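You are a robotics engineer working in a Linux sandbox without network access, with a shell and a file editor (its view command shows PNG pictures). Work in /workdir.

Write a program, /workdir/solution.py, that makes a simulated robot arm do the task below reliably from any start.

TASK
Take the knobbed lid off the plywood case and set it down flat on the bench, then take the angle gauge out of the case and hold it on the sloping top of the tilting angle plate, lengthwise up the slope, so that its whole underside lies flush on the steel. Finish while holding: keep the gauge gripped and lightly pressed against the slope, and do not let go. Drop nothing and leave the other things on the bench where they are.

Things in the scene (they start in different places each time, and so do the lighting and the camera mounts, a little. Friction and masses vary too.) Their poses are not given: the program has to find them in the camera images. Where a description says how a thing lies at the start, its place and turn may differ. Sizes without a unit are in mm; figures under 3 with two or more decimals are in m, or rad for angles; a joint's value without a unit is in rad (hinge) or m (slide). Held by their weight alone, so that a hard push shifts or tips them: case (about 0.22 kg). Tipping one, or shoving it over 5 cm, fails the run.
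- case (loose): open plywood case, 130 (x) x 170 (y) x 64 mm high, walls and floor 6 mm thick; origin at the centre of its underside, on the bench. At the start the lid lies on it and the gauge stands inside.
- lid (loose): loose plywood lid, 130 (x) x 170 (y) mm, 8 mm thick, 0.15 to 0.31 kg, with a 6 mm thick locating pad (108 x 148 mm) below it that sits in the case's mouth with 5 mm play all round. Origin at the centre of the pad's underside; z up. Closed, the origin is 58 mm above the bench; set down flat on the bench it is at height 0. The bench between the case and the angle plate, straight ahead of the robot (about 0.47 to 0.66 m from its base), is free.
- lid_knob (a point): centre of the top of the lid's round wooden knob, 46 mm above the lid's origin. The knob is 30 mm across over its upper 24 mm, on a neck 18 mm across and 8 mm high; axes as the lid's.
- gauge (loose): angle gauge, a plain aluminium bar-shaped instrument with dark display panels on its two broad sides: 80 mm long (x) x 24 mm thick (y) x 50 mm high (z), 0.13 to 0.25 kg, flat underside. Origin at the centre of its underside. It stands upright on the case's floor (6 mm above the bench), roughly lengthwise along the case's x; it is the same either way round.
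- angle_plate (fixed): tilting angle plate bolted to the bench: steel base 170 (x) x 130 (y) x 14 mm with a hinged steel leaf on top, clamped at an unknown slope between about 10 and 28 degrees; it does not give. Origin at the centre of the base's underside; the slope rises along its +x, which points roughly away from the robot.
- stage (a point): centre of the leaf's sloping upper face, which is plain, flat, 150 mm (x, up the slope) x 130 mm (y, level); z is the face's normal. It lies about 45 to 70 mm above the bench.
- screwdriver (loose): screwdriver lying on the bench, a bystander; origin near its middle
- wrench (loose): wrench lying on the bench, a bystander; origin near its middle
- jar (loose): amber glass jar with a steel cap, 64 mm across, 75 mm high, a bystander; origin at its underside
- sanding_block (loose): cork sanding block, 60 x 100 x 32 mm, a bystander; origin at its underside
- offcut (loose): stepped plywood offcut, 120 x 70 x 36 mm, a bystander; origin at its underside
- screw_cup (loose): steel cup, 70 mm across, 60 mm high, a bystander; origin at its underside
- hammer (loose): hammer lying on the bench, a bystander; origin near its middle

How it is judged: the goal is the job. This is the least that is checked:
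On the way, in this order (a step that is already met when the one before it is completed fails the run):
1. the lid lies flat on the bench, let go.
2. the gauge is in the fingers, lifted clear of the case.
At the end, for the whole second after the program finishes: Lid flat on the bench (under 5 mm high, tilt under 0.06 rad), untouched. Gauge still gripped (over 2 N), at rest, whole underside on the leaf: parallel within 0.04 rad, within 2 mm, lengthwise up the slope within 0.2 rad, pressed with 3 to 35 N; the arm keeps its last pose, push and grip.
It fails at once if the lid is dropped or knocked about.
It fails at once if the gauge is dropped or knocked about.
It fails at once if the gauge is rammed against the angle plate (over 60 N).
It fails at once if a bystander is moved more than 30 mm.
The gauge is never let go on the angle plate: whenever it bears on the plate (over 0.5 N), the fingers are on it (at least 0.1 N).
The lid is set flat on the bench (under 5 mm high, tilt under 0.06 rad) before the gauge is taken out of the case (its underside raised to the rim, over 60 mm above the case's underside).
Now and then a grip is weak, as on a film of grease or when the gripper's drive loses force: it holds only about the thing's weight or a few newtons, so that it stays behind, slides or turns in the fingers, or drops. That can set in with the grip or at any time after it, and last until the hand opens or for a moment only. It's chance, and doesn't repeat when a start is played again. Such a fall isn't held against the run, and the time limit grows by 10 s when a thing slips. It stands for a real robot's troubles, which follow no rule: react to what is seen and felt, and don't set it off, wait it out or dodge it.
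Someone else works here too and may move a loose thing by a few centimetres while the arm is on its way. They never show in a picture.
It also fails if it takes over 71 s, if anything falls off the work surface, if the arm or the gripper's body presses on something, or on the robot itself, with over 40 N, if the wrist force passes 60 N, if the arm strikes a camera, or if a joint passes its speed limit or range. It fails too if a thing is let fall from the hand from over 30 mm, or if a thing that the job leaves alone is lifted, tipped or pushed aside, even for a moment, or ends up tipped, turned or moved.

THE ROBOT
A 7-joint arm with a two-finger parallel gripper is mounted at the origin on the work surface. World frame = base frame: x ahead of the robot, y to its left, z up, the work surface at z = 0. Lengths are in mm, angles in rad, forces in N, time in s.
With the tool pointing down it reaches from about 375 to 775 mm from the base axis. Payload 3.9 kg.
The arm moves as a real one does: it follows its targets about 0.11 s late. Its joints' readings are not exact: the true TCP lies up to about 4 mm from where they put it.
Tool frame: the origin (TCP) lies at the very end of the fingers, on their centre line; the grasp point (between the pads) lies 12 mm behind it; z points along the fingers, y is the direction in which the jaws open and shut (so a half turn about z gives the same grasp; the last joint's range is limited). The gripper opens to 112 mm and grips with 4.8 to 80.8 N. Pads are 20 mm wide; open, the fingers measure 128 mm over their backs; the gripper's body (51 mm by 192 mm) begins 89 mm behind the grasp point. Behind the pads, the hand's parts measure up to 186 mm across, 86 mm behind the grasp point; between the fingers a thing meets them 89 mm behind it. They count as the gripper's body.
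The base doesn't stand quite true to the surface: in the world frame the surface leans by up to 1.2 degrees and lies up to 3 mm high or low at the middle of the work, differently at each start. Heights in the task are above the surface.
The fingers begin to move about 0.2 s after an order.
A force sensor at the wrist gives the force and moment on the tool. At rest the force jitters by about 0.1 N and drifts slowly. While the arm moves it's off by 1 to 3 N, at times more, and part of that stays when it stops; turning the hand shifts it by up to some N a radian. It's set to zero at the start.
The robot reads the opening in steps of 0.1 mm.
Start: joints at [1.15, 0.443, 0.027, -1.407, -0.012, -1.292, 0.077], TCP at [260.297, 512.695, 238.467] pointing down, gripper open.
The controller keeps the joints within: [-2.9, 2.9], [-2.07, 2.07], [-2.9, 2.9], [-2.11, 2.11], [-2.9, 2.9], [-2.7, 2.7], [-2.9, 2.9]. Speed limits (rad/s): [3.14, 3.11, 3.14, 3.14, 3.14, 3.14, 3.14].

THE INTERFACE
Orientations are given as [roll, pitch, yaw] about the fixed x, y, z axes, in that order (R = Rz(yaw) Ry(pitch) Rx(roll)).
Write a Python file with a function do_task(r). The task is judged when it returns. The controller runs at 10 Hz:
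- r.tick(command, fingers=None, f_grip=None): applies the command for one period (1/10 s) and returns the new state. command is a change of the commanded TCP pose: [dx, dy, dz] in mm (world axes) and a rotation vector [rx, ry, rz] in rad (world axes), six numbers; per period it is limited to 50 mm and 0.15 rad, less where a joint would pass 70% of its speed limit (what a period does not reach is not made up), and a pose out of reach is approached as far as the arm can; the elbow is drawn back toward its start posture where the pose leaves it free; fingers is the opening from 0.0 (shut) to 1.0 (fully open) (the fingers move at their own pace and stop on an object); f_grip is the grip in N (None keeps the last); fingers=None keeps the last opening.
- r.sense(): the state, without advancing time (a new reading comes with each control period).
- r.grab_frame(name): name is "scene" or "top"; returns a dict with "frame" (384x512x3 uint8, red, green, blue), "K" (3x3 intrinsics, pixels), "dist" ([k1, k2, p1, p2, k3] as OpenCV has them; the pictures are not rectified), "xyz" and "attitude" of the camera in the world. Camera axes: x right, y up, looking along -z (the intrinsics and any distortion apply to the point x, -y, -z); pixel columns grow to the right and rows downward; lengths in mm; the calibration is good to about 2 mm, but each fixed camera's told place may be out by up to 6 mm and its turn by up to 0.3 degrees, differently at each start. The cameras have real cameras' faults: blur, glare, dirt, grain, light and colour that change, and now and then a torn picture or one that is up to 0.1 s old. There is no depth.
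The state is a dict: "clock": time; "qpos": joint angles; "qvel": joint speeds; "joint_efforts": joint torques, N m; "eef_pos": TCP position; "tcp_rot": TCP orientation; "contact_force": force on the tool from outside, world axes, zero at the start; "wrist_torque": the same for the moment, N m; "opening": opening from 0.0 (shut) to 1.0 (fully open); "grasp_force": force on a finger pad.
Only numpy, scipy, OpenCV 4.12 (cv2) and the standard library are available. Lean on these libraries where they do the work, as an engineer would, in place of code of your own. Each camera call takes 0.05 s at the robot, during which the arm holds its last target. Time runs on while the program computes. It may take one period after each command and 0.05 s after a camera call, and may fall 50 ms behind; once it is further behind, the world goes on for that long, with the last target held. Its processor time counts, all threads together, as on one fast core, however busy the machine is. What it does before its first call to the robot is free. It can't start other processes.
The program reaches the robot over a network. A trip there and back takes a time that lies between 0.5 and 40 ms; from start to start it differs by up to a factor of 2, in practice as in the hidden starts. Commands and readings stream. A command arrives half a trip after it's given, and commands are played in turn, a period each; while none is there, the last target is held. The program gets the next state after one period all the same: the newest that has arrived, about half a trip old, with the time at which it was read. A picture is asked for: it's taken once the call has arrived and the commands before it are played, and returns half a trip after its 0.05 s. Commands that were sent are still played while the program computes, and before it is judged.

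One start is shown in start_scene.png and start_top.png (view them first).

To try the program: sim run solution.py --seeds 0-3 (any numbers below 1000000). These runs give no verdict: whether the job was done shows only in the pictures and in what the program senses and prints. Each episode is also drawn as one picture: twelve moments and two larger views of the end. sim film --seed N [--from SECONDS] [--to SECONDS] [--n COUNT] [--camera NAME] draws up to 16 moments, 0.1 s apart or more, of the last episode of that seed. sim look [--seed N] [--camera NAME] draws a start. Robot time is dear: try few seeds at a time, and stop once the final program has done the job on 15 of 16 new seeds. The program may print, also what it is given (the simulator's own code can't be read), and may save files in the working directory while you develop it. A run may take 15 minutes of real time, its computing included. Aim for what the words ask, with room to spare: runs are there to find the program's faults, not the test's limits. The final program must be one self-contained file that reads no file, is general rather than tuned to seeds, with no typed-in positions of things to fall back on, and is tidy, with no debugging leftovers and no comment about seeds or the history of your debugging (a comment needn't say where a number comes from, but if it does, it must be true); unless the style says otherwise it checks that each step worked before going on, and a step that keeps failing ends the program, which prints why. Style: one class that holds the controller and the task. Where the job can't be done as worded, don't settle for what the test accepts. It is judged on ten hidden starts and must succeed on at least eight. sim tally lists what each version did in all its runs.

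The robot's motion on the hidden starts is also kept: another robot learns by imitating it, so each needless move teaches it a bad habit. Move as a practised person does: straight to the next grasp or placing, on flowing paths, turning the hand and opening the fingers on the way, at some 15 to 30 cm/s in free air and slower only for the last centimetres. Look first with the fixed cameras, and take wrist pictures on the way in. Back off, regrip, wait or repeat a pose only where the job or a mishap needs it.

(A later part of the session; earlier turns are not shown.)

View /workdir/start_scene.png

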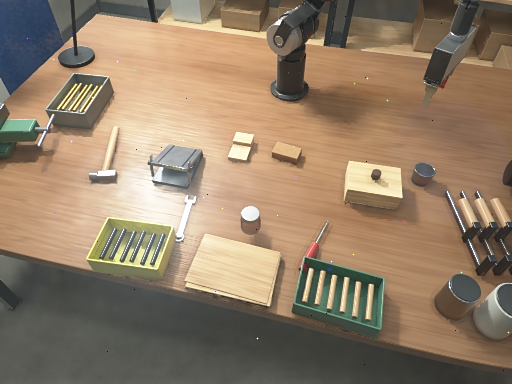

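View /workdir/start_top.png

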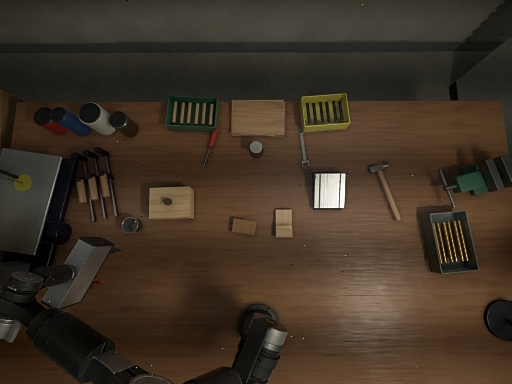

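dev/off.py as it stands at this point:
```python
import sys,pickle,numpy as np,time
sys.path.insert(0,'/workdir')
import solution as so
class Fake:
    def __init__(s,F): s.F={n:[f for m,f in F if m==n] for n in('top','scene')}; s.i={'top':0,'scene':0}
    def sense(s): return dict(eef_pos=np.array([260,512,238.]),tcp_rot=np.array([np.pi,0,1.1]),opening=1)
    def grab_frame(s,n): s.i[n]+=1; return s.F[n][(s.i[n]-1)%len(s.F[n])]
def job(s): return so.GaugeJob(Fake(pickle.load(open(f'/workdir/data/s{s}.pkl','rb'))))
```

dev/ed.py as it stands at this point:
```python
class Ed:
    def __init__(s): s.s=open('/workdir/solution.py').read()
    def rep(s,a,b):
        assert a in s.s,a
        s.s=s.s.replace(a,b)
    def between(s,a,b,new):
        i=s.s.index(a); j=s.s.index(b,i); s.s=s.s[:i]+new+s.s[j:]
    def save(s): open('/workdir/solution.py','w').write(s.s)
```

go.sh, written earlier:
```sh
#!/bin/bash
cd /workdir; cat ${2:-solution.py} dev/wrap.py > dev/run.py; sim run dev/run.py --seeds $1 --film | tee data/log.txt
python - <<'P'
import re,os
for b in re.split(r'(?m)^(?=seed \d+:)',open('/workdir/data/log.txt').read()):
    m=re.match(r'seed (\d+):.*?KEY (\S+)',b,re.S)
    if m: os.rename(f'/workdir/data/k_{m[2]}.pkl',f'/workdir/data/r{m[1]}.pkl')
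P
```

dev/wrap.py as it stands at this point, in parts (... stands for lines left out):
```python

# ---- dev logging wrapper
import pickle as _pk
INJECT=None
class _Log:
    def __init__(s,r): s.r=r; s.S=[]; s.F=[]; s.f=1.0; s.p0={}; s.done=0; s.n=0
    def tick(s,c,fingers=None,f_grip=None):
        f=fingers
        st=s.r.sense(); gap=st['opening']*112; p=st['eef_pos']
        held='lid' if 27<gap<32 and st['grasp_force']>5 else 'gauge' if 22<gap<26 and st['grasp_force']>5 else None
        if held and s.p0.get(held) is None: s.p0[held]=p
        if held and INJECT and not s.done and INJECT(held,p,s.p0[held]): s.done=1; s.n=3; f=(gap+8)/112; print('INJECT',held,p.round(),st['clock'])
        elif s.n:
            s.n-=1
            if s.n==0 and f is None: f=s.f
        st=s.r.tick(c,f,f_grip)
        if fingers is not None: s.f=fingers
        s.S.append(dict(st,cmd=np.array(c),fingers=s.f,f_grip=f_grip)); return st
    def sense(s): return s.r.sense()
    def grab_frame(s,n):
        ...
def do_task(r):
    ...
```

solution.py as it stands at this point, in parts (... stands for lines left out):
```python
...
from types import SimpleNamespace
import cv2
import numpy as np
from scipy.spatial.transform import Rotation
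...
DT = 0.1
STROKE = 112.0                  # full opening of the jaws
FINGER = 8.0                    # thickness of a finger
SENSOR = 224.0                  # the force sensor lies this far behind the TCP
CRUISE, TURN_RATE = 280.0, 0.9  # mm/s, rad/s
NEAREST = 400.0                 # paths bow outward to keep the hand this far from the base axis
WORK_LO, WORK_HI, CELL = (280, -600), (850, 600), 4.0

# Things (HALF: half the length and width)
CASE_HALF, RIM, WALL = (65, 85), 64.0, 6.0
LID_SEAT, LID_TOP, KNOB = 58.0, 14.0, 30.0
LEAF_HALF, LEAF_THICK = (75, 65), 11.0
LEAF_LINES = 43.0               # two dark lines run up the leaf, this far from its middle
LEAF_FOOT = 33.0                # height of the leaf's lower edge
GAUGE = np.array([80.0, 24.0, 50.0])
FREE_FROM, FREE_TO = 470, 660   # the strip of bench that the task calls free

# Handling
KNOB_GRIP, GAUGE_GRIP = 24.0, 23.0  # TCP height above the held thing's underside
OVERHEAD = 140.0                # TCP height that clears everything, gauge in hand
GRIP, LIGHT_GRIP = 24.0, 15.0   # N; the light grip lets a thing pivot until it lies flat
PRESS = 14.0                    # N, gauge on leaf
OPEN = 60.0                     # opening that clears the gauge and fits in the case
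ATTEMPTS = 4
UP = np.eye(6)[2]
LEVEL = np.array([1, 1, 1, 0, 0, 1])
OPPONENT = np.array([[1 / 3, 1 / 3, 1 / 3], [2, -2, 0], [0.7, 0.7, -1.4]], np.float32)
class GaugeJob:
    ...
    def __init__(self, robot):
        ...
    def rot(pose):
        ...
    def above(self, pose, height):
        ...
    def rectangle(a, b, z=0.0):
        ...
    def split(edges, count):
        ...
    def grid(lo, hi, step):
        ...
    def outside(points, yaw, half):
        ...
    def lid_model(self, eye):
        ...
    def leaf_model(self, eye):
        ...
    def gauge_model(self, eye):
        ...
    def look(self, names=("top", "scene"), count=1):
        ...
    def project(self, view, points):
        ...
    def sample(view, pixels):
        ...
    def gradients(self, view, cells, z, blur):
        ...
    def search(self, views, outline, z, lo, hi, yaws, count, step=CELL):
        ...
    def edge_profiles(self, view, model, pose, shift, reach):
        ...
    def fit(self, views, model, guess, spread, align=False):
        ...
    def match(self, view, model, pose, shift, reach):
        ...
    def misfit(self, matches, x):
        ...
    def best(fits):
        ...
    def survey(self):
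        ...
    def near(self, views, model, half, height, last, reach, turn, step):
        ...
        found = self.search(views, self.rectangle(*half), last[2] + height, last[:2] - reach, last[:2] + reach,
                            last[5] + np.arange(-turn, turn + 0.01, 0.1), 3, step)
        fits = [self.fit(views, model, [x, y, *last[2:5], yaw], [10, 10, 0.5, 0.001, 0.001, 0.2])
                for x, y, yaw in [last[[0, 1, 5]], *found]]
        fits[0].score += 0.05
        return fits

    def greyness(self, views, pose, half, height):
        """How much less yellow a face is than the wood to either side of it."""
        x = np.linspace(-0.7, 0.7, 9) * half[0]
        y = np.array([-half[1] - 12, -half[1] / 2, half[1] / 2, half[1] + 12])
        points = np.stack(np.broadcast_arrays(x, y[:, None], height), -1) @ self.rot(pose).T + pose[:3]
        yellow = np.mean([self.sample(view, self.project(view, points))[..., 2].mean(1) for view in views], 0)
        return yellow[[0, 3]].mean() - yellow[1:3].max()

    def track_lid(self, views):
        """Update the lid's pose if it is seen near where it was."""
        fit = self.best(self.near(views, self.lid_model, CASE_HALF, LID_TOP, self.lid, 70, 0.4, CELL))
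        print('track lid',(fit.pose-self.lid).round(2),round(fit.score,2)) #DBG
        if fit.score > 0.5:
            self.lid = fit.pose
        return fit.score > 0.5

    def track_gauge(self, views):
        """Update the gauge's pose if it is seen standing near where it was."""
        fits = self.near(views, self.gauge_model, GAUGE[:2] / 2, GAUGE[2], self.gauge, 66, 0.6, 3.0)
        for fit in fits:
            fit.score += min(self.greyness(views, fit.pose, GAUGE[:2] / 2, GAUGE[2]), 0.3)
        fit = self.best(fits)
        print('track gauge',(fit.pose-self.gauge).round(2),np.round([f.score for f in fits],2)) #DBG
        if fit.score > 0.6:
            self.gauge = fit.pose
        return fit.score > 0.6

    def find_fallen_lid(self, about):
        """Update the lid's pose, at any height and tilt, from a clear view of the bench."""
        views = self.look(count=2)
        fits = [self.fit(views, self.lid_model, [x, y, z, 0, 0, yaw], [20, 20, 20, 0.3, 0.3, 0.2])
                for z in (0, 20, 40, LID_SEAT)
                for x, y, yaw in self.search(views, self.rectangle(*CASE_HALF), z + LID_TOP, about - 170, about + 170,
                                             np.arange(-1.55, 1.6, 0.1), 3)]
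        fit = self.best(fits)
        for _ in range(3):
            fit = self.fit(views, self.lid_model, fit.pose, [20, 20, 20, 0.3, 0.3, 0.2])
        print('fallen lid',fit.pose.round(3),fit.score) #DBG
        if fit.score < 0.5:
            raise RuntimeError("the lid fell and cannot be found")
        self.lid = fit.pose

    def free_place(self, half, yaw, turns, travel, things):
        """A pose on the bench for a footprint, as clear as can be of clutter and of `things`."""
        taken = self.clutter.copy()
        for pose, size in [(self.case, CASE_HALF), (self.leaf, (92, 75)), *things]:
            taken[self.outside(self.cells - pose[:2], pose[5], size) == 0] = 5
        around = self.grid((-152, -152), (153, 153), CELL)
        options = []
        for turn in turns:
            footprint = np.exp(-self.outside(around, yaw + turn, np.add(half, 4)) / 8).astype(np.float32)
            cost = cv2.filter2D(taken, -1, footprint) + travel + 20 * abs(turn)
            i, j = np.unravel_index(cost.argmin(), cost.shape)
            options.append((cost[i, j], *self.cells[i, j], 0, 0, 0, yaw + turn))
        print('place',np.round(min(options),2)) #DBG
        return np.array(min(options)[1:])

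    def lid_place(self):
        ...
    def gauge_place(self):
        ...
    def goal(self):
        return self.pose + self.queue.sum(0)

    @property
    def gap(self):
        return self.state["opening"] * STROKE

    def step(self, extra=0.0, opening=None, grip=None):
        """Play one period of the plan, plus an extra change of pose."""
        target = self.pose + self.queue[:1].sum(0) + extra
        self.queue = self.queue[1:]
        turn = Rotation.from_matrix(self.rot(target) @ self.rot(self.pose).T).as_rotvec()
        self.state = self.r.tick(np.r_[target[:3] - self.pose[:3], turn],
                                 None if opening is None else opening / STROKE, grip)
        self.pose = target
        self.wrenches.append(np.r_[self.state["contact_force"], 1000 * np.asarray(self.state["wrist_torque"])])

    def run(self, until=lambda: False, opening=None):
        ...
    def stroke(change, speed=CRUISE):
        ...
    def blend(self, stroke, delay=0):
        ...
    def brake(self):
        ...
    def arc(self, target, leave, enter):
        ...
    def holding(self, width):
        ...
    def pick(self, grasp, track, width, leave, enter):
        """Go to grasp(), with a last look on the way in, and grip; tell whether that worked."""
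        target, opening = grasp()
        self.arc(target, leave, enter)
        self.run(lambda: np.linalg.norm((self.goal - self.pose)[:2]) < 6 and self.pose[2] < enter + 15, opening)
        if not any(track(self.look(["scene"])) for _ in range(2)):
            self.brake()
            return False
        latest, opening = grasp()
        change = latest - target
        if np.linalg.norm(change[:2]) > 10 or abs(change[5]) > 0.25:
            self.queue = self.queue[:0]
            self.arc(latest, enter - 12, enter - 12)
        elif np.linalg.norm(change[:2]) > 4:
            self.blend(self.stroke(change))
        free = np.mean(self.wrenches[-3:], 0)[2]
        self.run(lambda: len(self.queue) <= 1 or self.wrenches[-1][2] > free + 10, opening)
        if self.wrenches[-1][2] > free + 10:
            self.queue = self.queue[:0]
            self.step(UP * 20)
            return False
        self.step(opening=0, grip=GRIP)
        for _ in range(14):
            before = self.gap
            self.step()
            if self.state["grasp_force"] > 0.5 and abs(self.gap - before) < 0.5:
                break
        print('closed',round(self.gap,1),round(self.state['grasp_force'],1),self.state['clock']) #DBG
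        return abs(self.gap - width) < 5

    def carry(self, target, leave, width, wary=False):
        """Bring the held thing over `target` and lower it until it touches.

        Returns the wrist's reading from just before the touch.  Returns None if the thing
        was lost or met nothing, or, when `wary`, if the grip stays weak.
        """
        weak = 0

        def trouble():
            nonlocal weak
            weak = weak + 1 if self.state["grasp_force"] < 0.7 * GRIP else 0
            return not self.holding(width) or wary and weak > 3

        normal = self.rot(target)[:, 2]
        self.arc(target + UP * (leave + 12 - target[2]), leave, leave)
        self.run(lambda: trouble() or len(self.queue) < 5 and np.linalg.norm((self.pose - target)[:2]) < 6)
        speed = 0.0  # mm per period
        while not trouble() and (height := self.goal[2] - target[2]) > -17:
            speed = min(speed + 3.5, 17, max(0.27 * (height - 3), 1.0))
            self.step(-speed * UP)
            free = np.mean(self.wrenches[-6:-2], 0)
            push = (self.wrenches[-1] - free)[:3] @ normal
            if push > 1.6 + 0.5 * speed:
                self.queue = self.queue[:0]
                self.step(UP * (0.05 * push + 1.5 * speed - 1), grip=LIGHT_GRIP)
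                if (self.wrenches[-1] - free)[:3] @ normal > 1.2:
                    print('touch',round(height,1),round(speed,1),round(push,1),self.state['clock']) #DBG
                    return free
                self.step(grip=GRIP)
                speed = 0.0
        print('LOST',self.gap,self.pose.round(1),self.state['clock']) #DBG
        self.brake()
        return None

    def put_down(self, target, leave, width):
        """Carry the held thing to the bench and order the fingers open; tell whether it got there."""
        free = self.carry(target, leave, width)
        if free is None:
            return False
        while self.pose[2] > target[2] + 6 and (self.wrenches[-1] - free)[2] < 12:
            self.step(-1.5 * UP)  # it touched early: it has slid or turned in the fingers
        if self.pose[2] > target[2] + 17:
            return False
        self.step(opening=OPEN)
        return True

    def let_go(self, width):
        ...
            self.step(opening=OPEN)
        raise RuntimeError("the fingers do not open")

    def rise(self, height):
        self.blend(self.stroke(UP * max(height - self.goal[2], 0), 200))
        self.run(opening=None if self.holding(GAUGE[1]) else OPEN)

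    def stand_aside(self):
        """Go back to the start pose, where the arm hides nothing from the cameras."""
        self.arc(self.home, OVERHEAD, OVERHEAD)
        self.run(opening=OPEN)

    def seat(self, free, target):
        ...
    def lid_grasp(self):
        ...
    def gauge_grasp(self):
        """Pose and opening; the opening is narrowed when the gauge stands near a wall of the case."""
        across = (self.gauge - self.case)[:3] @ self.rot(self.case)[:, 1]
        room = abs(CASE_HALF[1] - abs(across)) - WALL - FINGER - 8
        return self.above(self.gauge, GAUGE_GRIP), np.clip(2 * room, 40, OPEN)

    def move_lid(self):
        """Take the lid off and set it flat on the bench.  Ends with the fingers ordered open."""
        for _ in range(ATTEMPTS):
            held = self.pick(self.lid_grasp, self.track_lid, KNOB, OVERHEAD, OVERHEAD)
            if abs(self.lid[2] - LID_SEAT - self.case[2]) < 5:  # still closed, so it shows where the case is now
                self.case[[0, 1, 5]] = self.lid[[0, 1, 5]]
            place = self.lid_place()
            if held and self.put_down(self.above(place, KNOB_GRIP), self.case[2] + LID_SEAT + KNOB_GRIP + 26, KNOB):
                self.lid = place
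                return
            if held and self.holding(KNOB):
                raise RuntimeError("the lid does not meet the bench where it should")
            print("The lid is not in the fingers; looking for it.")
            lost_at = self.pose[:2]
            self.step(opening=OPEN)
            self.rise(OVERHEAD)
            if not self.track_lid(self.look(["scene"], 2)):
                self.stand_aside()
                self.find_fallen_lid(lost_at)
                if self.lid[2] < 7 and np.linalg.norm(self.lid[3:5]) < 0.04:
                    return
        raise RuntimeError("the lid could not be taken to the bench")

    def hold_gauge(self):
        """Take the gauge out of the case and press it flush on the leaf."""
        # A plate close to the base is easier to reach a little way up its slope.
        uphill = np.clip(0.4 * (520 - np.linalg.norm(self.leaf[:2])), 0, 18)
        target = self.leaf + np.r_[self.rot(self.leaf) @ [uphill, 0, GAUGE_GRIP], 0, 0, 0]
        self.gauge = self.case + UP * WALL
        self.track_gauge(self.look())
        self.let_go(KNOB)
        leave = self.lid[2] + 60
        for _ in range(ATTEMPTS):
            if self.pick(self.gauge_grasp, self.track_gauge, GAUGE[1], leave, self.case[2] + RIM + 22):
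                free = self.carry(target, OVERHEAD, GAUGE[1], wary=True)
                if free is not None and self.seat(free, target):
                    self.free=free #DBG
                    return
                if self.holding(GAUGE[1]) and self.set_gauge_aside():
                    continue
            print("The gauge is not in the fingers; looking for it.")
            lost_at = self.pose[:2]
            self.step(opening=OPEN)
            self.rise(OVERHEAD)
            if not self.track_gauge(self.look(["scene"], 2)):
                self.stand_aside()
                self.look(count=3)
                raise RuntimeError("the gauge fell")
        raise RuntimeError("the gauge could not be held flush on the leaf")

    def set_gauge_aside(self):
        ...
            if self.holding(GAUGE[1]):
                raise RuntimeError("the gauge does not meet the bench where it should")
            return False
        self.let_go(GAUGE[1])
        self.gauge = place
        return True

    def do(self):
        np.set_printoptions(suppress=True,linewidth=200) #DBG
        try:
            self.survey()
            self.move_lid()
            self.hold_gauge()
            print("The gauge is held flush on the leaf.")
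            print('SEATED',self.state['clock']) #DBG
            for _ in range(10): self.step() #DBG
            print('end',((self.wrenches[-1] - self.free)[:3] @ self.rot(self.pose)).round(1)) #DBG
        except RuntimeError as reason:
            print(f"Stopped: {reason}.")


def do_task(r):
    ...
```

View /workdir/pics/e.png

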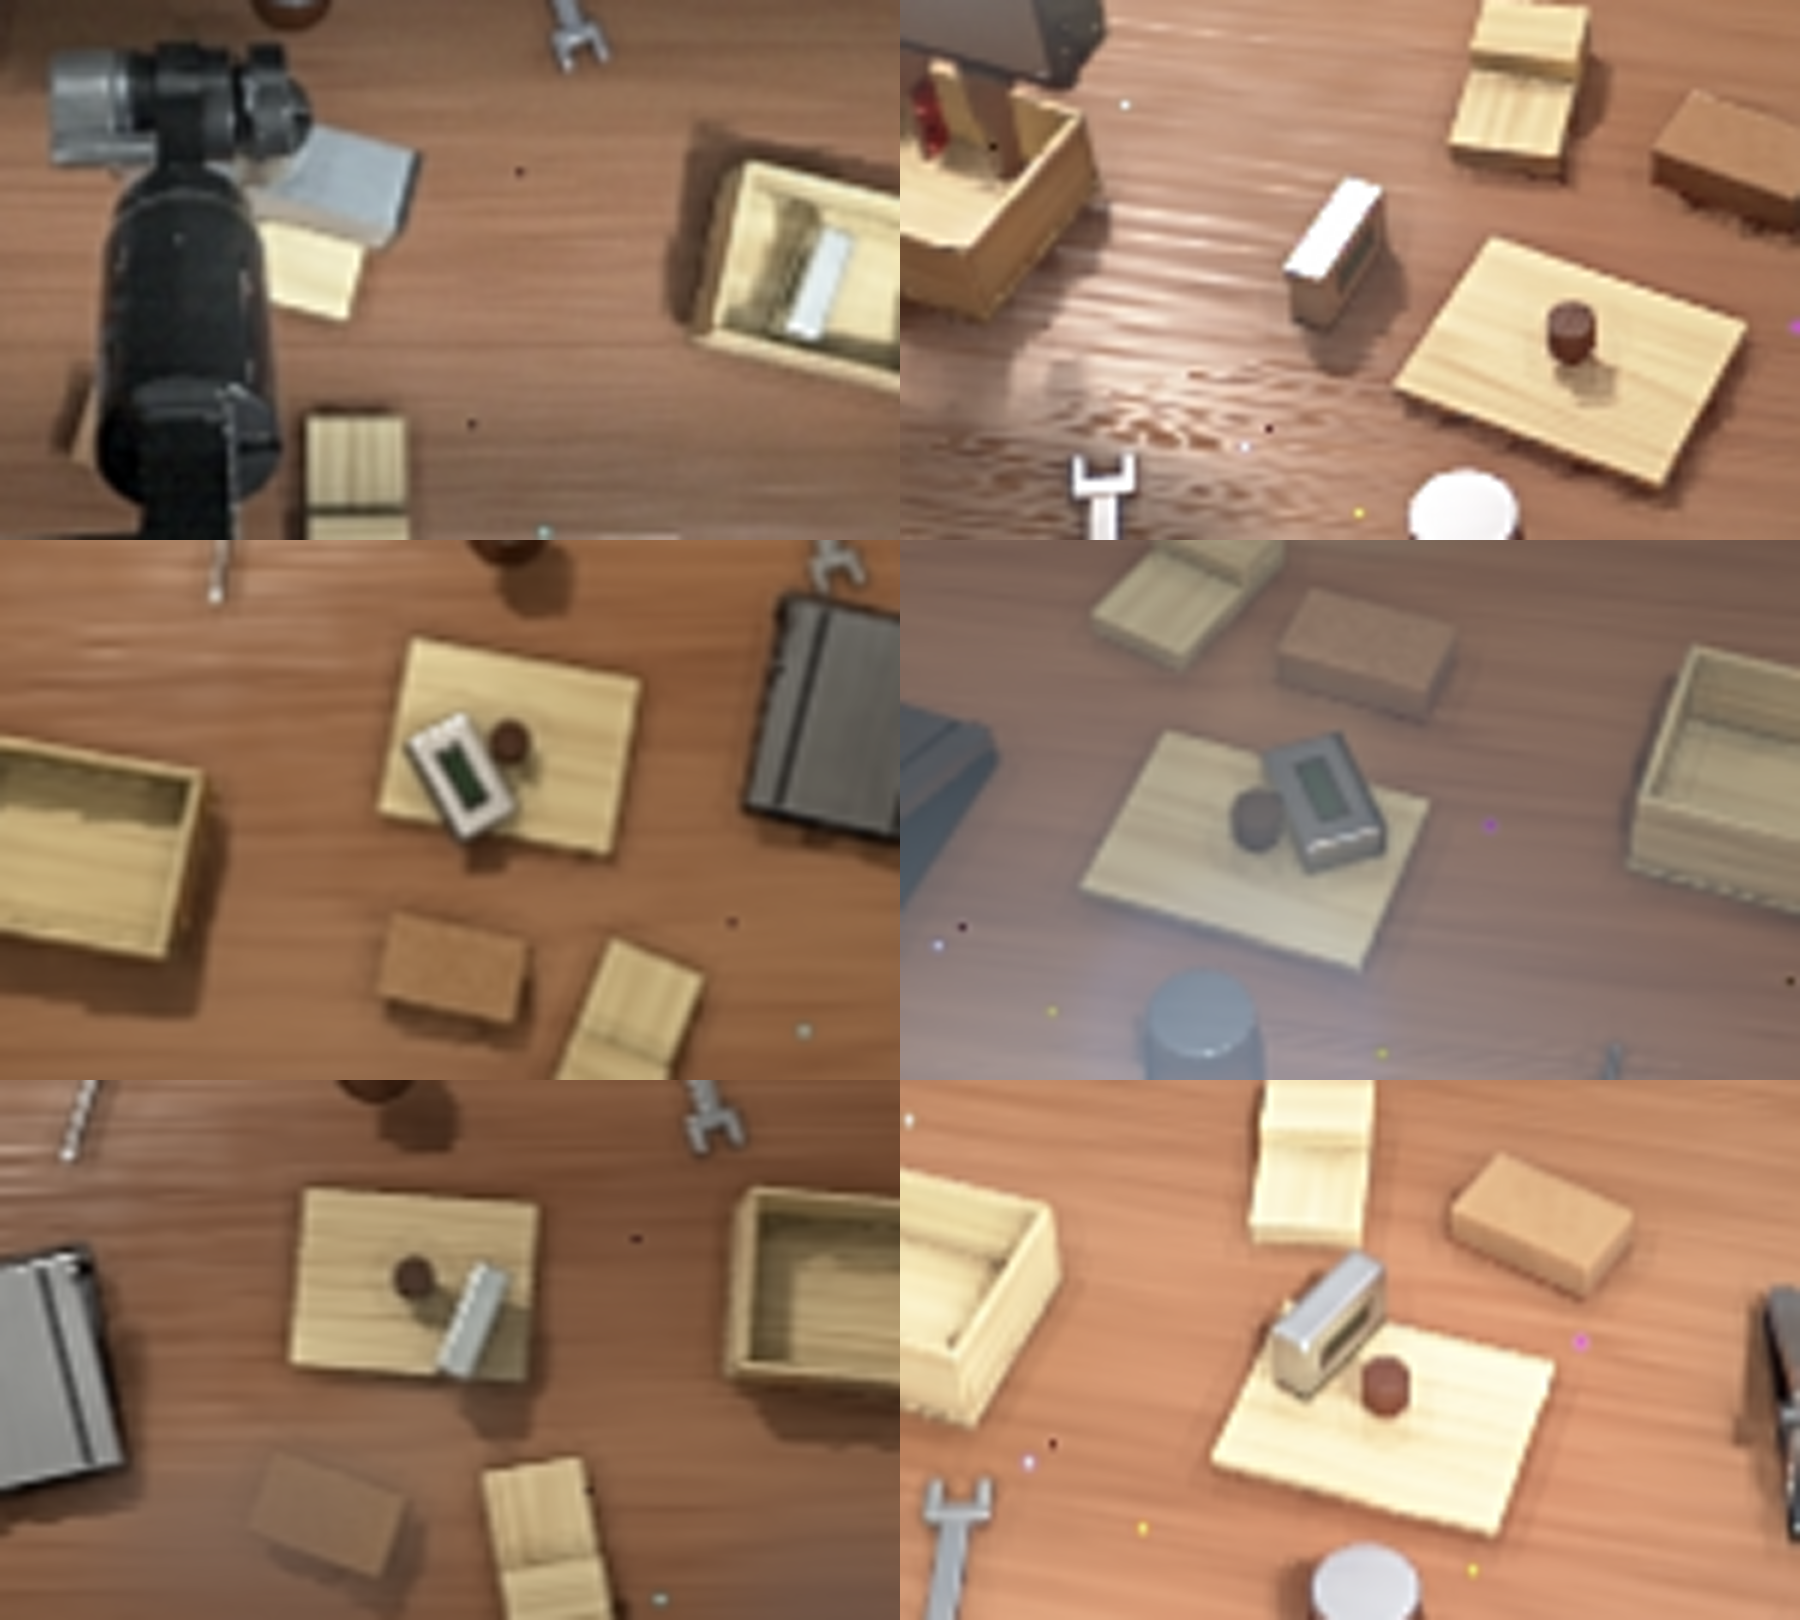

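```bash
cd /workdir/dev; python - <<'E' | grep -v '^lid'
from off import *
np.set_printoptions(precision=2,suppress=True,linewidth=200)
for s in [*range(0,16),20,21,22]:
    S,F=pickle.load(open(f'/workdir/data/r{s}.pkl','rb'))
    j=so.GaugeJob(Fake([(n,f) for n,k,f in F if k==0])); j.survey(); G=[(n,f) for n,k,f in F if k>0]
    j.gauge=j.case+so.UP*6; out=[]
    for fr,names in ((G[1:3],('top','scene')),(G[2:3],['scene']),(G[3:4],['scene']),(G[-1:],['scene'])):
        j.r=Fake(fr); v=j.look(names)
        fits=j.near(v,j.gauge_model,so.GAUGE[:2]/2,50,j.gauge,66,.6,3.); g=[j.greyness(v,f.pose,so.GAUGE[:2]/2,50) for f in fits]
        i=np.argmax([f.score+min(x,.3) for f,x in zip(fits,g)]); out.append('%.2f %5.2f %s'%(fits[i].score,g[i],(fits[i].pose-j.gauge)[:2].round()))
        if len(out)==1: j.gauge=fits[i].pose
    print(s,' | '.join(out))
E
```

```text
0 0.83  0.38 [ -1. -10.] | 0.81  0.34 [1. 0.] | 0.72  0.32 [1. 1.] | 0.65 -0.03 [-36. -45.]
1 0.85  0.42 [-4. -3.] | 0.82  0.42 [ 1. -0.] | 0.77  0.42 [ 1. -0.] | 0.56 -0.04 [-52.  55.]
2 0.84  0.48 [-1.  7.] | 0.81  0.42 [ 0. -0.] | 0.78  0.39 [ 0. -0.] | 0.55  0.04 [12. 65.]
3 0.71  0.43 [ 6. 20.] | 0.67  0.40 [-1. -1.] | 0.65  0.39 [-0. -1.] | 0.52  0.13 [-39.  66.]
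4 0.83  0.44 [ 2. -7.] | 0.88  0.38 [1. 0.] | 0.80  0.35 [1. 0.] | 0.54 -0.01 [-50. -59.]
5 0.74  0.45 [ 4. 15.] | 0.71  0.48 [ 1. -0.] | 0.70  0.58 [0. 0.] | 0.42  0.19 [-38.  66.]
6 0.81  0.36 [-3.  6.] | 0.81  0.25 [1. 0.] | 0.66  0.32 [ 2. -1.] | 0.54  0.07 [-48. -62.]
7 0.77  0.43 [3. 6.] | 0.65  0.35 [0. 2.] | 0.54  0.29 [1. 1.] | 0.51  0.02 [-59. -64.]
8 0.71  0.49 [ -3. -19.] | 0.66  0.47 [1. 0.] | 0.61  0.49 [ 1. -0.] | 0.64 -0.01 [ 22. -51.]
9 0.78  0.43 [4. 5.] | 0.72  0.39 [0. 0.] | 0.59  0.34 [ 7. -1.] | 0.42  0.01 [-44. -68.]
10 0.65  0.34 [ 5. 18.] | 0.63  0.24 [2. 1.] | 0.42  0.30 [2. 1.] | 0.56 -0.10 [-20.  56.]
11 0.77  0.29 [-1. 11.] | 0.81  0.43 [1. 1.] | 0.77  0.43 [1. 1.] | 0.52  0.01 [-46. -69.]
12 0.65  0.39 [ 4. -2.] | 0.72  0.35 [ 0. -0.] | 0.74  0.33 [ 0. -1.] | 0.43  0.05 [7. 3.]
13 0.77  0.41 [ 6. -5.] | 0.69  0.38 [1. 0.] | 0.62  0.35 [1. 2.] | 0.61  0.06 [ 16. -72.]
14 0.74  0.38 [-1.  4.] | 0.69  0.47 [0. 1.] | 0.67  0.46 [-0.  1.] | 0.53  0.04 [-41.  65.]
15 0.83  0.42 [-9. 13.] | 0.86  0.40 [0. 1.] | 0.81  0.37 [0. 1.] | 0.49  0.04 [26. 61.]
20 0.77  0.37 [-5. 13.] | 0.80  0.37 [ 1. -1.] | 0.67  0.39 [ 1. -0.] | 0.49  0.09 [-37. -39.]
21 0.71  0.38 [10.  5.] | 0.59  0.31 [-0.  3.] | 0.58  0.30 [-0.  3.] | 0.44  0.04 [26. 62.]
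22 0.78  0.42 [-3. 16.] | 0.78  0.38 [ 0. -1.] | 0.65  0.35 [ 1. -2.] | 0.50 -0.07 [-23.  54.]
```

```bash
cd /workdir/dev; python - <<'E'
from ed import Ed
e=Ed()
e.between('    def greyness','    def track_lid','''    def best_gauge(self, views, fits):
        """The fit that has both the gauge's edges and its top, which is greyer than the wood beside it."""
        points = np.stack(np.broadcast_arrays(np.linspace(-28, 28, 9), [[-24], [-6], [6], [24]], GAUGE[2]), -1)
        for fit in fits:
            world = points @ self.rot(fit.pose).T + fit.pose[:3]
            yellow = np.mean([self.sample(view, self.project(view, world))[..., 2].mean(1) for view in views], 0)
            fit.score += 1.5 * min(yellow[[0, 3]].mean() - yellow[1:3].max(), 0.3)
        return self.best(fits)

''')
e.between('    def track_gauge','    def find_fallen_lid','''    def track_gauge(self, views):
        """Update the gauge's pose if it is seen standing near where it was."""
        fit = self.best_gauge(views, self.near(views, self.gauge_model, GAUGE[:2] / 2, GAUGE[2], self.gauge,
                                               66, 0.6, 3.0))
        print('track gauge',(fit.pose-self.gauge).round(2),round(fit.score,2)) #DBG
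        if fit.score > 0.85:
            self.gauge = fit.pose
        return fit.score > 0.85

    def find_fallen_gauge(self, about):
        """Update the gauge's pose if it stands on the bench, in the case or on the lid."""
        views = self.look(count=2)
        fits = [self.fit(views, self.gauge_model, [x, y, z, 0, 0, yaw], [10, 10, 3, 0.001, 0.001, 0.2])
                for z in self.case[2] / 2 + np.array([0, WALL, LID_TOP])
                for x, y, yaw in self.search(views, self.rectangle(*GAUGE[:2] / 2), z + GAUGE[2], about - 170,
                                             about + 170, np.arange(-1.55, 1.6, 0.1), 8)]
        fit = self.best_gauge(views, fits)
        print('fallen gauge',fit.pose.round(2),np.sort([f.score for f in fits])[::-1][:8].round(2)) #DBG
        if fit.score < 0.95:
            raise RuntimeError("the gauge is not standing anywhere near where it was lost")
        self.gauge = fit.pose

''')
e.between("        if not any(track(","        latest, opening","""        if not track(self.look(["scene"])):
            track(self.look(["scene"], 2))
""")
e.rep('''            return False
        self.step(opening=0, grip=GRIP)''','''            return False
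        return self.close(width)

    def close(self, width):
        """Grip; tell whether something of this width is firmly held."""
        self.step(opening=0, grip=GRIP)''')
e.rep('''if self.state["grasp_force"] > 0.5 and abs(self.gap - before) < 0.5:
                break
        print('closed',round(self.gap,1),round(self.state['grasp_force'],1),self.state['clock']) #DBG
        return abs(self.gap - width) < 5''','''if self.firm and abs(self.gap - before) < 0.5:
                break
        print('closed',round(self.gap,1),round(self.state['grasp_force'],1),self.state['clock']) #DBG
        return self.firm and abs(self.gap - width) < 5''')
e.rep('''    def step(self''','''    @property
    def firm(self):
        return self.state["grasp_force"] > 0.7 * GRIP

    def step(self''')
e.rep('''weak + 1 if self.state["grasp_force"] < 0.7 * GRIP else 0''','0 if self.firm else weak + 1')
e.rep("(height - 3)","(height - 2)")
e.rep('''        if self.pose[2] > target[2] + 17:
            return False
''','''        if self.pose[2] > target[2] + 26:
            raise RuntimeError("something is in the way on the bench")
''')
e.rep('''        if free is None:
            return False
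''','''        if free is None:
            if self.holding(width):
                raise RuntimeError("the bench is not where it should be")
            return False
''')
e.between('    def rise(','    def stand_aside','''    def withdraw(self):
        """Open the fingers and rise clear."""
        self.step(opening=OPEN)
        self.blend(self.stroke(UP * max(OVERHEAD - self.goal[2], 0), 200), 2)
        self.run()

''')
e.rep("        self.arc(self.home, OVERHEAD, OVERHEAD)\n        self.run(opening=OPEN)","        self.arc(self.home, OVERHEAD, OVERHEAD)\n        self.run()")
e.rep('''the opening is narrowed when the gauge stands near a wall of the case."""''','''the opening is narrowed beside a wall of the case or the lid's knob."""''')
e.rep('''        room = abs(CASE_HALF[1] - abs(across)) - WALL - FINGER - 8
        return self.above(self.gauge, GAUGE_GRIP), np.clip(2 * room, 40, OPEN)''','''        room = min(abs(CASE_HALF[1] - abs(across)) - WALL, np.linalg.norm((self.gauge - self.lid)[:2]) - KNOB)
        return self.above(self.gauge, GAUGE_GRIP), np.clip(2 * (room - FINGER - 8), 40, OPEN)''')
e.between('''            if held and self.holding(KNOB):''','''                if self.lid[2] < 7''','''            print("The lid is not in the fingers; looking for it.")
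            lost_at = self.pose[:2]
            self.withdraw()
            if not self.track_lid(self.look(["scene"], 2)):
                self.stand_aside()
                self.find_fallen_lid(lost_at)
''')
e.between('    def hold_gauge','    def do(self)','''    def take_gauge(self, leave):
        return self.pick(self.gauge_grasp, self.track_gauge, GAUGE[1], leave, self.case[2] + RIM + 22)

    def regrip_gauge(self):
        """Stand the gauge down and grip it anew, away from the plate, where it may not be let go."""
        print("The gauge sits badly in the fingers; setting it down to grip it anew.")
        self.step(grip=GRIP)
        if np.linalg.norm((self.pose - self.gauge)[:2]) < 5:
            leave = self.goal[2] - 12  # still over the place it came from
        else:
            self.gauge, leave = self.gauge_place(), OVERHEAD
        if not self.put_down(self.above(self.gauge, GAUGE_GRIP), leave, GAUGE[1]):
            return False
        self.let_go(GAUGE[1])
        return self.close(GAUGE[1])

    def recover_gauge(self, lost_at):
        print("The gauge is not in the fingers; looking for it.")
        self.withdraw()
        if np.linalg.norm(lost_at - self.gauge[:2]) > 60 or not self.track_gauge(self.look(["scene"], 2)):
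            self.stand_aside()
            self.find_fallen_gauge(lost_at)
        return self.take_gauge(OVERHEAD - 12)

    def hold_gauge(self):
        """Take the gauge out of the case and press it flush on the leaf."""
        # A plate close to the base is easier to reach a little way up its slope.
        uphill = np.clip(0.4 * (520 - np.linalg.norm(self.leaf[:2])), 0, 18)
        target = self.leaf + np.r_[self.rot(self.leaf) @ [uphill, 0, GAUGE_GRIP], 0, 0, 0]
        self.gauge = self.case + UP * WALL
        views = self.look()
        seen = self.track_gauge(views) or self.track_gauge(views[1:])  # the arm may hide it from above
        self.let_go(KNOB)
        held = self.take_gauge(self.lid[2] + 60) if seen else self.recover_gauge(self.gauge[:2])
        for attempt in range(1, ATTEMPTS + 1):
            if held:
                free = self.carry(target, OVERHEAD, GAUGE[1], wary=True)
                if free is not None and self.seat(free, target):
                    self.free=free #DBG
                    return
            if attempt < ATTEMPTS:
                held = self.regrip_gauge() if held and self.holding(GAUGE[1]) else self.recover_gauge(self.pose[:2])
        raise RuntimeError("the gauge could not be held flush on the leaf")

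''')
e.save()
from off import *
np.set_printoptions(precision=2,suppress=True,linewidth=200)
for s,a in ((21,(537,-29)),(22,(510,59))):
    S,F=pickle.load(open(f'/workdir/data/r{s}.pkl','rb'))
    j=so.GaugeJob(Fake([(n,f) for n,k,f in F if k==0])); j.survey(); j.r=Fake([(n,f) for n,k,f in F[-6:]])
    for b in (a,j.leaf[:2],j.case[:2]):
        t=time.time()
        try: j.find_fallen_gauge(np.array(b))
        except RuntimeError as x: print(x)
    j.find_fallen_lid(np.array(a)); print(time.time()-t)
E
```

```text
lid [491.57 313.18  60.5    0.     0.01  -0.2 ] 0.78 leaf [ 567.54 -244.79   66.68   -0.     -0.38   -0.23] 0.67
fallen gauge [538.6   38.87  -4.34  -0.     0.     0.38] [0.64 0.61 0.61 0.58 0.57 0.51 0.51 0.49]
the gauge is not standing anywhere near where it was lost
fallen gauge [ 526.31 -292.45   -0.59    0.     -0.     -0.34] [0.81 0.78 0.75 0.73 0.72 0.68 0.66 0.64]
the gauge is not standing anywhere near where it was lost
fallen gauge [454.65 245.15  17.33   0.    -0.    -0.19] [0.61 0.45 0.44 0.4  0.38 0.38 0.35 0.34]
the gauge is not standing anywhere near where it was lost
fallen lid [562.16   2.79   2.94  -0.01   0.01  -0.2 ] 0.762745112164733
0.5053412914276123
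lid [ 550.82 -318.3    58.86   -0.01    0.01   -0.11] 0.74 leaf [495.75 282.93  62.02  -0.    -0.35   0.2 ] 0.76
fallen gauge [531.73 -41.45  14.46  -0.     0.    -0.4 ] [1.24 1.19 1.17 1.   0.94 0.93 0.9  0.87]
fallen gauge [503.89 342.39   6.86  -0.     0.     0.32] [0.97 0.97 0.96 0.96 0.95 0.95 0.93 0.91]
fallen gauge [ 568.01 -393.77    9.37    0.      0.     -0.09] [0.69 0.68 0.68 0.64 0.61 0.6  0.58 0.53]
the gauge is not standing anywhere near where it was lost
fallen lid [565.98  -0.49   0.01  -0.01   0.03  -0.09] 0.7482168526719906
0.4962799549102783
```

```bash
cd /workdir/dev; python - <<'E'
from ed import Ed
e=Ed()
e.rep('''about + 170, np.arange(-1.55, 1.6, 0.1), 8)]
        fit = self.best_gauge(views, fits)''','''about + 170, np.arange(-1.55, 1.6, 0.1), 8)]
        for fit in fits:  # the steel of the plate looks much like the gauge
            fit.score -= self.outside(fit.pose[:2] - self.leaf[:2], self.leaf[5], PLATE_HALF) == 0
        fit = self.best_gauge(views, fits)''')
e.rep("(self.leaf, (92, 75))","(self.leaf, PLATE_HALF)")
e.rep("GAUGE = np.array","PLATE_HALF = (92, 75)           # all of the plate, about the leaf's centre\nGAUGE = np.array")
e.save()
w=open('wrap.py').read()
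w=w.replace("        st=s.r.tick(c,f,f_grip)\n","""        if WEAK and held and not s.done and WEAK(held,p,s.p0[held]): s.done=1; s.weak=1; print('WEAK',st['clock'])
        if s.weak and fingers: s.weak=0
        st=s.r.tick(c,f,4.8 if s.weak else f_grip)
        if s.weak and HIDE: st=dict(st,grasp_force=st['grasp_force']*5)
""").replace("s.n=0\n","s.n=0; s.weak=0\n").replace("INJECT=None","INJECT=WEAK=HIDE=None")
open('wrap.py','w').write(w)
E
cd ..; sed -i 's#echo "INJECT=lambda k,p,p0: $INJ"#echo "$INJ"#' dev/go.sh
F="grep -v -e KEY -e printed -e drawn"
INJ="INJECT=lambda k,p,p0: k=='gauge' and abs(p[1]-p0[1])>130" dev/go.sh 22 | $F
INJ="INJECT=lambda k,p,p0: k=='lid' and abs(p[1]-p0[1])>60" dev/go.sh 23-24 | $F
INJ="INJECT=lambda k,p,p0: k=='lid' and p[2]-p0[2]>0.5" dev/go.sh 25 | $F
INJ="INJECT=lambda k,p,p0: k=='gauge' and p[2]-p0[2]>0.5" dev/go.sh 26 | $F
INJ="WEAK=lambda k,p,p0: k=='gauge' and p[2]-p0[2]>0.5" dev/go.sh 27 | $F
INJ="HIDE=1;WEAK=lambda k,p,p0: k=='gauge' and p[2]-p0[2]>0.5" dev/go.sh 28 | $F
```

```text
seed 22: ran (20.58 s, 0.3 s of it while the program computed)
  peaks (forces smoothed over 0.04 s; joint_speed as a share of its limit): {'wrist_N': 18.3, 'joint_speed': 0.2}
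    lid [ 550.817 -318.303   58.86    -0.007    0.006   -0.108] 0.74 leaf [495.752 282.93   62.02   -0.     -0.35    0.201] 0.76
    track lid [ 0.1   0.32  0.02 -0.    0.   -0.  ] 0.68
    closed 29.5 24.0 5.4667
    place [ 10.59 564.     0.     0.     0.     0.    -0.11]
    touch -4.5 1.0 12.9 9.6667
    track gauge [-3.23 15.67  0.02 -0.    0.   -0.11] 1.23
    track gauge [ 0.56 -1.61 -0.    0.    0.    0.01] 1.09
    closed 23.8 24.0 13.025
    LOST 23.964603033006245 [ 547.7 -302.3   57.    -0.     0.    -0.2] 13.425
    The gauge sits badly in the fingers; setting it down to grip it anew.
    LOST 3.3470115967885814 [ 547.7 -302.3   68.5   -0.     0.    -0.2] 13.625
    The gauge is not in the fingers; looking for it.
    track gauge [-0.88  1.4   0.01  0.    0.    0.01] 1.2
    track gauge [ 1.59  0.11 -0.   -0.   -0.    0.04] 1.1
    closed 23.8 23.9 16.8833
    INJECT gauge [ 533. -150.  154.] 18.5833
    LOST 24.098483496877787 [512.   45.  152.   -0.   -0.2   0. ] 19.1833
    The gauge sits badly in the fingers; setting it down to grip it anew.
    place [ 26.38 428.   104.     0.     0.     0.     0.04]
    LOST 12.183122212310437 [510.6  58.9 152.   -0.   -0.2   0. ] 19.2833
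    Stopped: the gauge could not be held flush on the leaf.
1 run
seed 23: ran (18.83 s, 0.31 s of it while the program computed)
  peaks (forces smoothed over 0.04 s; joint_speed as a share of its limit): {'wrist_N': 4.15, 'joint_speed': 0.16}
    lid [571.768 248.439  58.935  -0.001   0.001  -0.32 ] 0.8 leaf [ 568.607 -254.255   65.411    0.001   -0.35    -0.166] 0.76
    track lid [ 0.17  0.14  0.03 -0.    0.   -0.  ] 0.74
    closed 29.5 24.0 3.8667
    place [  8.64 564.     0.     0.     0.     0.    -0.32]
    INJECT lid [569. 181. 123.] 4.5667
    LOST 17.806101694915252 [564.    1.5 120.9   0.    0.   -0.3] 5.2667
    The lid is not in the fingers; looking for it.
    track lid [ 8.69 -0.43 -0.08  0.   -0.    0.01] 0.57
    track lid [ 0.72 -0.19 -0.04  0.    0.   -0.  ] 0.56
    closed 0.4 0.0 9.425
    place [  8.63 564.     0.     0.     0.     0.    -0.32]
    The lid is not in the fingers; looking for it.
    track lid [ 0.3  -0.01 -0.05  0.    0.    0.01] 0.57
    track lid [ 0.07 -0.02 -0.06  0.    0.    0.  ] 0.56
    closed 0.4 0.0 12.9833
    place [  8.6  564.     0.     0.     0.     0.    -0.31]
    The lid is not in the fingers; looking for it.
    track lid [-0.29  0.02 -0.05  0.    0.   -0.  ] 0.56
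    track lid [ 0.19 -0.05 -0.06  0.    0.    0.  ] 0.57
    closed 0.4 0.0 16.5333
    place [  8.6  564.     0.     0.     0.     0.    -0.31]
    The lid is not in the fingers; looking for it.
    track lid [-0.19  0.1  -0.05  0.    0.   -0.  ] 0.57
    Stopped: the lid could not be taken to the bench.
seed 24: ran (31.03 s, 0.56 s of it while the program computed)
  peaks (forces smoothed over 0.04 s; joint_speed as a share of its limit): {'wrist_N': 18.71, 'joint_speed': 0.32}
    lid [ 474.872 -369.388   54.585    0.007   -0.002   -0.16 ] 0.77 leaf [491.119 362.946  68.015   0.01   -0.435  -0.251] 0.77
    track lid [-0.16 -0.17 -0.03  0.   -0.    0.01] 0.78
    closed 29.5 23.9 5.5583
    place [ 11.58 564.     0.     0.     0.     0.    -0.16]
    INJECT lid [ 490. -305.  119.] 6.2583
    LOST 17.806101694915252 [541.7 -92.3 116.6   0.   -0.   -0.2] 6.9583
    The lid is not in the fingers; looking for it.
    track lid [ 6.45 -0.42 -0.03  0.    0.    0.04] 0.44
    fallen lid [ 512.158 -210.749   26.891   -0.365    0.012   -0.124] 0.8137806757152023
    track lid [ 0.1  -0.04  0.02 -0.    0.    0.  ] 0.79
    closed 29.5 24.1 15.7833
    place [  6.69 564.     0.     0.     0.     0.    -0.12]
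    touch 2.3 1.0 9.3 19.1833
    track gauge [ 4.73  5.55  0.06 -0.    0.   -0.05] 1.3
    track gauge [ 0.48 -0.76  0.   -0.    0.    0.01] 1.18
    closed 23.8 24.0 22.7333
    touch 3.2 1.0 16.8 28.1333
    0 [ 2.2 -0.6 16.2] [3. 7.] [0. 0. 0.] [0. 0. 0.] 15.0 0 0.0
    1 [ 1.7  1.3 10.4] [7. 3.] [0. 0. 0.] [0. 0. 0.] 15.0 1 -0.1
    2 [ 2.3  1.6 12.9] [7. 3.] [0. 0. 0.] [0. 0. 0.] 15.0 2 -0.0
    3 [ 1.9  1.6 12. ] [10.  1.] [0. 0. 0.] [0. 0. 0.] 15.0 3 -0.0
    4 [ 2.   1.5 12.6] [10.  3.] [0. 0. 0.] [0. 0. 0.] 15.0 4 -0.1
    5 [ 2.   1.5 12.7] [11.  3.] [0. 0. 0.] [0. 0. 0.] 15.0 5 -0.1
    6 [ 1.9  1.5 12.7] [11.  3.] [0. 0. 0.] [0. 0. 0.] 15.0 6 -0.0
    The gauge is held flush on the leaf.
    SEATED 28.7333
    end [ 1.8  1.5 13. ]
2 run
seed 25: ran (24.34 s, 0.28 s of it while the program computed)
  peaks (forces smoothed over 0.04 s; joint_speed as a share of its limit): {'wrist_N': 28.07, 'joint_speed': 0.26}
    lid [584.05  345.396  55.791  -0.003   0.01   -0.101] 0.72 leaf [ 491.149 -338.691   53.142    0.003   -0.235    0.174] 0.73
    track lid [ 0.76  0.15  0.05 -0.    0.   -0.01] 0.67
    closed 29.5 24.0 3.6333
    place [ 11.87 564.     0.     0.     0.     0.    -0.11]
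    INJECT lid [583. 345.  78.] 3.6333
    LOST 17.806101694915252 [578.7 252.4 117.8  -0.   -0.   -0.1] 4.3333
    The lid is not in the fingers; looking for it.
    track lid [-3.2  -4.11  0.02 -0.    0.   -0.  ] 0.76
    track lid [ 0.08  0.06  0.02 -0.    0.   -0.  ] 0.75
    closed 29.5 24.0 7.1917
    place [ 11.75 564.     0.     0.     0.     0.    -0.11]
    touch -0.7 1.0 7.2 11.0917
    track gauge [-4.79  2.29 -0.03  0.    0.    0.08] 1.32
    track gauge [0.02 0.65 0.01 0.   0.   0.  ] 1.15
    closed 23.8 24.0 14.6417
    touch 2.2 1.0 7.7 20.0417
    0 [0.1 1.  5.9] [28. -2.] [0. 0. 0.] [0. 0. 0.] 15.0 0 0.0
    1 [0.  0.9 6.4] [28.  0.] [-0.   0.  -0.3] [0. 0. 0.] 15.0 0 0.1
    2 [-0.1  0.9  7.8] [26.  3.] [-0.  -0.  -0.6] [0. 0. 0.] 15.0 0 0.1
    3 [-0.1  2.6 15.1] [19.  3.] [-0.  -0.  -0.9] [0. 0. 0.] 15.0 0 0.1
    4 [ 0.1  2.8 16.9] [14.  1.] [-0.  -0.  -0.9] [0. 0. 0.] 15.0 1 0.1
    5 [ 0.2  3.1 19. ] [10. -0.] [-0.  -0.  -0.9] [0. 0. 0.] 15.0 2 0.1
    6 [ 0.3  3.6 21.2] [ 8. -1.] [-0.  -0.  -0.9] [0. 0. 0.] 15.0 3 0.1
    7 [ 0.1  3.7 23.4] [ 7. -0.] [-0.  -0.  -0.6] [0. 0. 0.] 15.0 0 0.1
    8 [ 0.   5.3 26.3] [ 6. -1.] [-0.  -0.  -0.2] [0. 0. 0.] 15.0 0 0.1
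    9 [ 0.5  5.1 26.7] [ 5. -2.] [-0.  -0.   0.3] [0. 0. 0.] 15.0 0 0.2
    10 [ 1.2  4.9 27.5] [ 3. -2.] [-0.   0.   0.8] [0. 0. 0.] 15.0 0 0.1
    11 [ 1.4  5.  28.4] [ 2. -2.] [-0.   0.   1.3] [0. 0. 0.] 15.0 0 0.2
    12 [ 1.5  5.3 29.3] [ 1. -3.] [-0.  -0.   1.9] [0. 0. 0.] 15.0 0 0.2
    13 [ 1.6  4.2 24.4] [ 1. -3.] [ 0.  -0.   2.5] [0. 0. 0.] 15.0 0 0.2
    14 [ 1.2  3.2 19. ] [ 2. -3.] [ 0.  -0.   2.9] [0. 0. 0.] 15.0 0 0.1
    15 [ 2.2  1.6 16.4] [ 2. -2.] [ 0.  -0.   3.1] [0. 0. 0.] 15.0 0 0.1
    16 [ 2.2  1.2 15.3] [ 2. -0.] [ 0.  -0.   3.1] [0. 0. 0.] 15.0 1 0.1
    17 [ 2.5  1.2 15.2] [ 1. -0.] [ 0.  -0.   3.1] [0. 0. 0.] 15.0 2 0.1
    18 [ 2.5  1.  15.1] [ 1. -0.] [ 0.  -0.   3.1] [0. 0. 0.] 15.0 3 0.1
    19 [ 2.6  0.8 14.8] [-0. -1.] [ 0.  -0.   3.1] [0. 0. 0.] 15.0 4 0.1
    20 [ 2.7  0.5 14.6] [-0.  0.] [ 0.  -0.   3.1] [0. 0. 0.] 15.0 5 0.1
    The gauge is held flush on the leaf.
    SEATED 22.0417
    end [ 2.7 -0.1 13.8]
1 run
seed 26: ran (15.8 s, 0.47 s of it while the program computed)
  peaks (forces smoothed over 0.04 s; joint_speed as a share of its limit): {'wrist_N': 15.93, 'joint_speed': 0.14}
    lid [566.392 346.862  54.193   0.001   0.004   0.09 ] 0.75 leaf [ 517.841 -159.787   49.866   -0.003   -0.216   -0.203] 0.85
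    track lid [ 0.26 -0.01 -0.02 -0.    0.    0.  ] 0.69
    closed 29.5 24.0 3.5583
    place [ 18.52 564.    60.     0.     0.     0.     0.09]
    touch -0.8 1.0 5.0 7.2583
    track gauge [ -4.78 -10.42  -0.05   0.     0.     0.08] 1.19
    track gauge [ 0.1   0.12  0.02  0.    0.   -0.01] 1.15
    closed 23.8 23.9 10.5167
    INJECT gauge [560. 336.  26.] 10.8167
    LOST 24.098483496877787 [561.7 335.  137.8   0.   -0.    0.2] 11.4167
    The gauge sits badly in the fingers; setting it down to grip it anew.
    LOST 12.183122212310437 [561.4 331.8 142.4  -0.   -0.    0.2] 11.5167
    The gauge is not in the fingers; looking for it.
    track gauge [ 34.61 -44.24   0.01   0.    -0.    -0.  ] 0.66
    fallen gauge [583.48 422.71   7.06   0.    -0.     0.08] [0.59 0.58 0.58 0.57 0.56 0.54 0.53 0.52]
    Stopped: the gauge is not standing anywhere near where it was lost.
1 run
seed 27: ran (25.19 s, 0.28 s of it while the program computed)
  peaks (forces smoothed over 0.04 s; joint_speed as a share of its limit): {'wrist_N': 34.15, 'joint_speed': 0.24}
    lid [610.636 290.186  60.348   0.005   0.     -0.209] 0.73 leaf [ 492.274 -180.148   60.002    0.005   -0.334   -0.284] 0.72
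    track lid [ 0.19  0.15  0.04 -0.    0.    0.  ] 0.69
    closed 29.5 24.0 3.8417
    place [ 22.46 556.    20.     0.     0.     0.    -0.21]
    touch -5.4 1.0 4.5 7.9417
    track gauge [ 4.66 -7.6  -0.08  0.   -0.   -0.05] 1.26
    track gauge [ 1.4   0.58 -0.    0.    0.   -0.02] 1.0
    closed 23.8 23.9 11.1917
    WEAK 11.4917
    LOST 24.098483496877787 [615.5 282.7 108.9   0.   -0.   -0.3] 11.8917
    The gauge sits badly in the fingers; setting it down to grip it anew.
    touch -0.9 1.0 8.6 14.3917
    closed 23.8 24.0 15.3917
    touch -7.2 1.0 8.8 20.9917
    0 [ 1.4 -0.1  9. ] [-28.  13.] [0. 0. 0.] [0. 0. 0.] 15.0 0 0.0
    1 [ 1.3 -0.1  8.9] [-27.  13.] [-0.   0.  -0.2] [0. 0. 0.] 15.0 0 0.0
    2 [ 1.4 -0.   8.8] [-28.  13.] [-0.   0.  -0.4] [0. 0. 0.] 15.0 0 0.0
    3 [ 1.3 -0.1  9. ] [-27.  13.] [-0.  -0.  -0.6] [0. 0. 0.] 15.0 0 -0.0
    4 [ 1.3 -0.1  8.7] [-28.  13.] [-0.  -0.  -0.8] [0. 0. 0.] 15.0 0 0.0
    5 [1.4 0.1 8.8] [-27.  14.] [-0. -0. -1.] [0. 0. 0.] 15.0 0 0.0
    6 [ 0.5  0.3 11.6] [-23.  13.] [ 0.  -0.  -1.2] [0. 0. 0.] 15.0 0 0.0
    7 [ 0.7  1.7 23.2] [-14.  11.] [ 0.  -0.  -1.3] [0.002 0.    0.   ] 15.0 0 0.1
    8 [-0.9  3.3 35.5] [-5.  8.] [ 0. -0. -1.] [0.002 0.    0.   ] 15.0 0 0.3
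    9 [-1.1  3.6 35.6] [-1.  6.] [ 0.  -0.  -0.3] [0.002 0.    0.   ] 15.0 0 0.3
    10 [-1.   3.8 35.9] [2. 4.] [ 0.  -0.   0.4] [0.002 0.    0.   ] 15.0 0 0.3
    11 [-1.   3.7 35.9] [2. 4.] [ 0.  -0.   1.1] [0.002 0.    0.   ] 15.0 0 0.3
    12 [-1.1  3.6 35.8] [2. 4.] [ 0.  -0.   1.8] [0.002 0.    0.   ] 15.0 0 0.3
    13 [ 0.8  2.3 24.3] [1. 4.] [ 0.  -0.   2.5] [0.002 0.    0.   ] 15.0 0 0.3
    14 [ 2.2  1.4 16.1] [-0.  5.] [ 0.  -0.   2.9] [0.002 0.    0.   ] 15.0 0 0.2
    15 [ 2.8  0.6 12.8] [-3.  7.] [ 0.  -0.   2.9] [0.002 0.    0.   ] 15.0 1 0.2
    16 [ 2.7  0.7 12.7] [-6.  9.] [ 0.  -0.   2.9] [0.002 0.    0.   ] 15.0 2 0.2
    17 [ 2.7  0.7 12.8] [-7. 10.] [ 0.  -0.   2.9] [0.002 0.    0.   ] 15.0 3 0.2
    18 [ 2.8  0.7 12.7] [-7. 10.] [ 0.  -0.   2.9] [0.002 0.    0.   ] 15.0 4 0.2
    19 [ 2.7  0.7 12.7] [-7. 10.] [ 0.  -0.   2.9] [0.002 0.    0.   ] 15.0 5 0.2
    The gauge is held flush on the leaf.
    SEATED 22.8917
    end [ 2.7  0.8 12.7]
1 run
seed 28: ran (19.31 s, 0.29 s of it while the program computed)
  peaks (forces smoothed over 0.04 s; joint_speed as a share of its limit): {'wrist_N': 19.49, 'joint_speed': 0.37}
    lid [619.349 320.071  60.137   0.004   0.004  -0.152] 0.75 leaf [ 616.689 -197.632   69.332   -0.001   -0.438    0.274] 0.76
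    track lid [0.38 0.05 0.06 0.   0.   0.  ] 0.7
    closed 29.5 24.0 3.75
    place [ 20.79 576.    60.     0.     0.     0.    -0.15]
    touch -2.4 1.0 7.8 7.55
    track gauge [ 7.44 -5.68 -0.03  0.   -0.    0.02] 1.29
    track gauge [-0.26  0.83  0.   -0.    0.   -0.  ] 1.3
    closed 23.8 24.0 10.7083
    WEAK 11.0083
    touch -3.9 1.0 8.7 16.0083
    0 [ 1.1  1.4 11. ] [4. 7.] [0. 0. 0.] [0. 0. 0.] 24.0 0 0.0
    1 [1.7 0.3 8.7] [1. 8.] [0. 0. 0.] [0. 0. 0.] 24.0 1 -0.0
    2 [1.2 0.  6.5] [2. 9.] [0. 0. 0.] [0. 0. 0.] 24.0 2 -0.0
    3 [ 1.1 -0.3  5.2] [ 1. 10.] [ 0.   0.  -0.3] [0. 0. 0.] 24.0 0 -0.1
    4 [ 2.7 -0.5 11.8] [-0. 10.] [ 0.   0.  -0.6] [0. 0. 0.] 24.0 0 0.0
    5 [ 2.6 -0.4 11.7] [-3.  7.] [ 0.  -0.  -0.8] [0.002 0.    0.   ] 24.0 0 0.3
    6 [ 2.2 -1.3 11.9] [-4.  7.] [ 0.  -0.  -0.8] [0.002 0.    0.   ] 24.0 1 0.6
    7 [ 2.5 -0.2 12.2] [-4.  6.] [ 0.  -0.  -0.8] [0.002 0.    0.   ] 24.0 2 0.7
    8 [ 2.5  0.7 12.1] [-3.  7.] [ 0.  -0.  -0.8] [0.002 0.    0.   ] 24.0 3 0.7
    9 [ 2.3  0.5 12.2] [-3.  7.] [ 0.  -0.  -0.8] [0.002 0.    0.   ] 24.0 4 0.7
    10 [ 2.7 -0.4 12.2] [-4.  8.] [ 0.  -0.  -0.8] [0.002 0.    0.   ] 24.0 5 0.7
    The gauge is held flush on the leaf.
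    SEATED 17.0083
    end [ 1.4  0.2 10.9]
1 run
```

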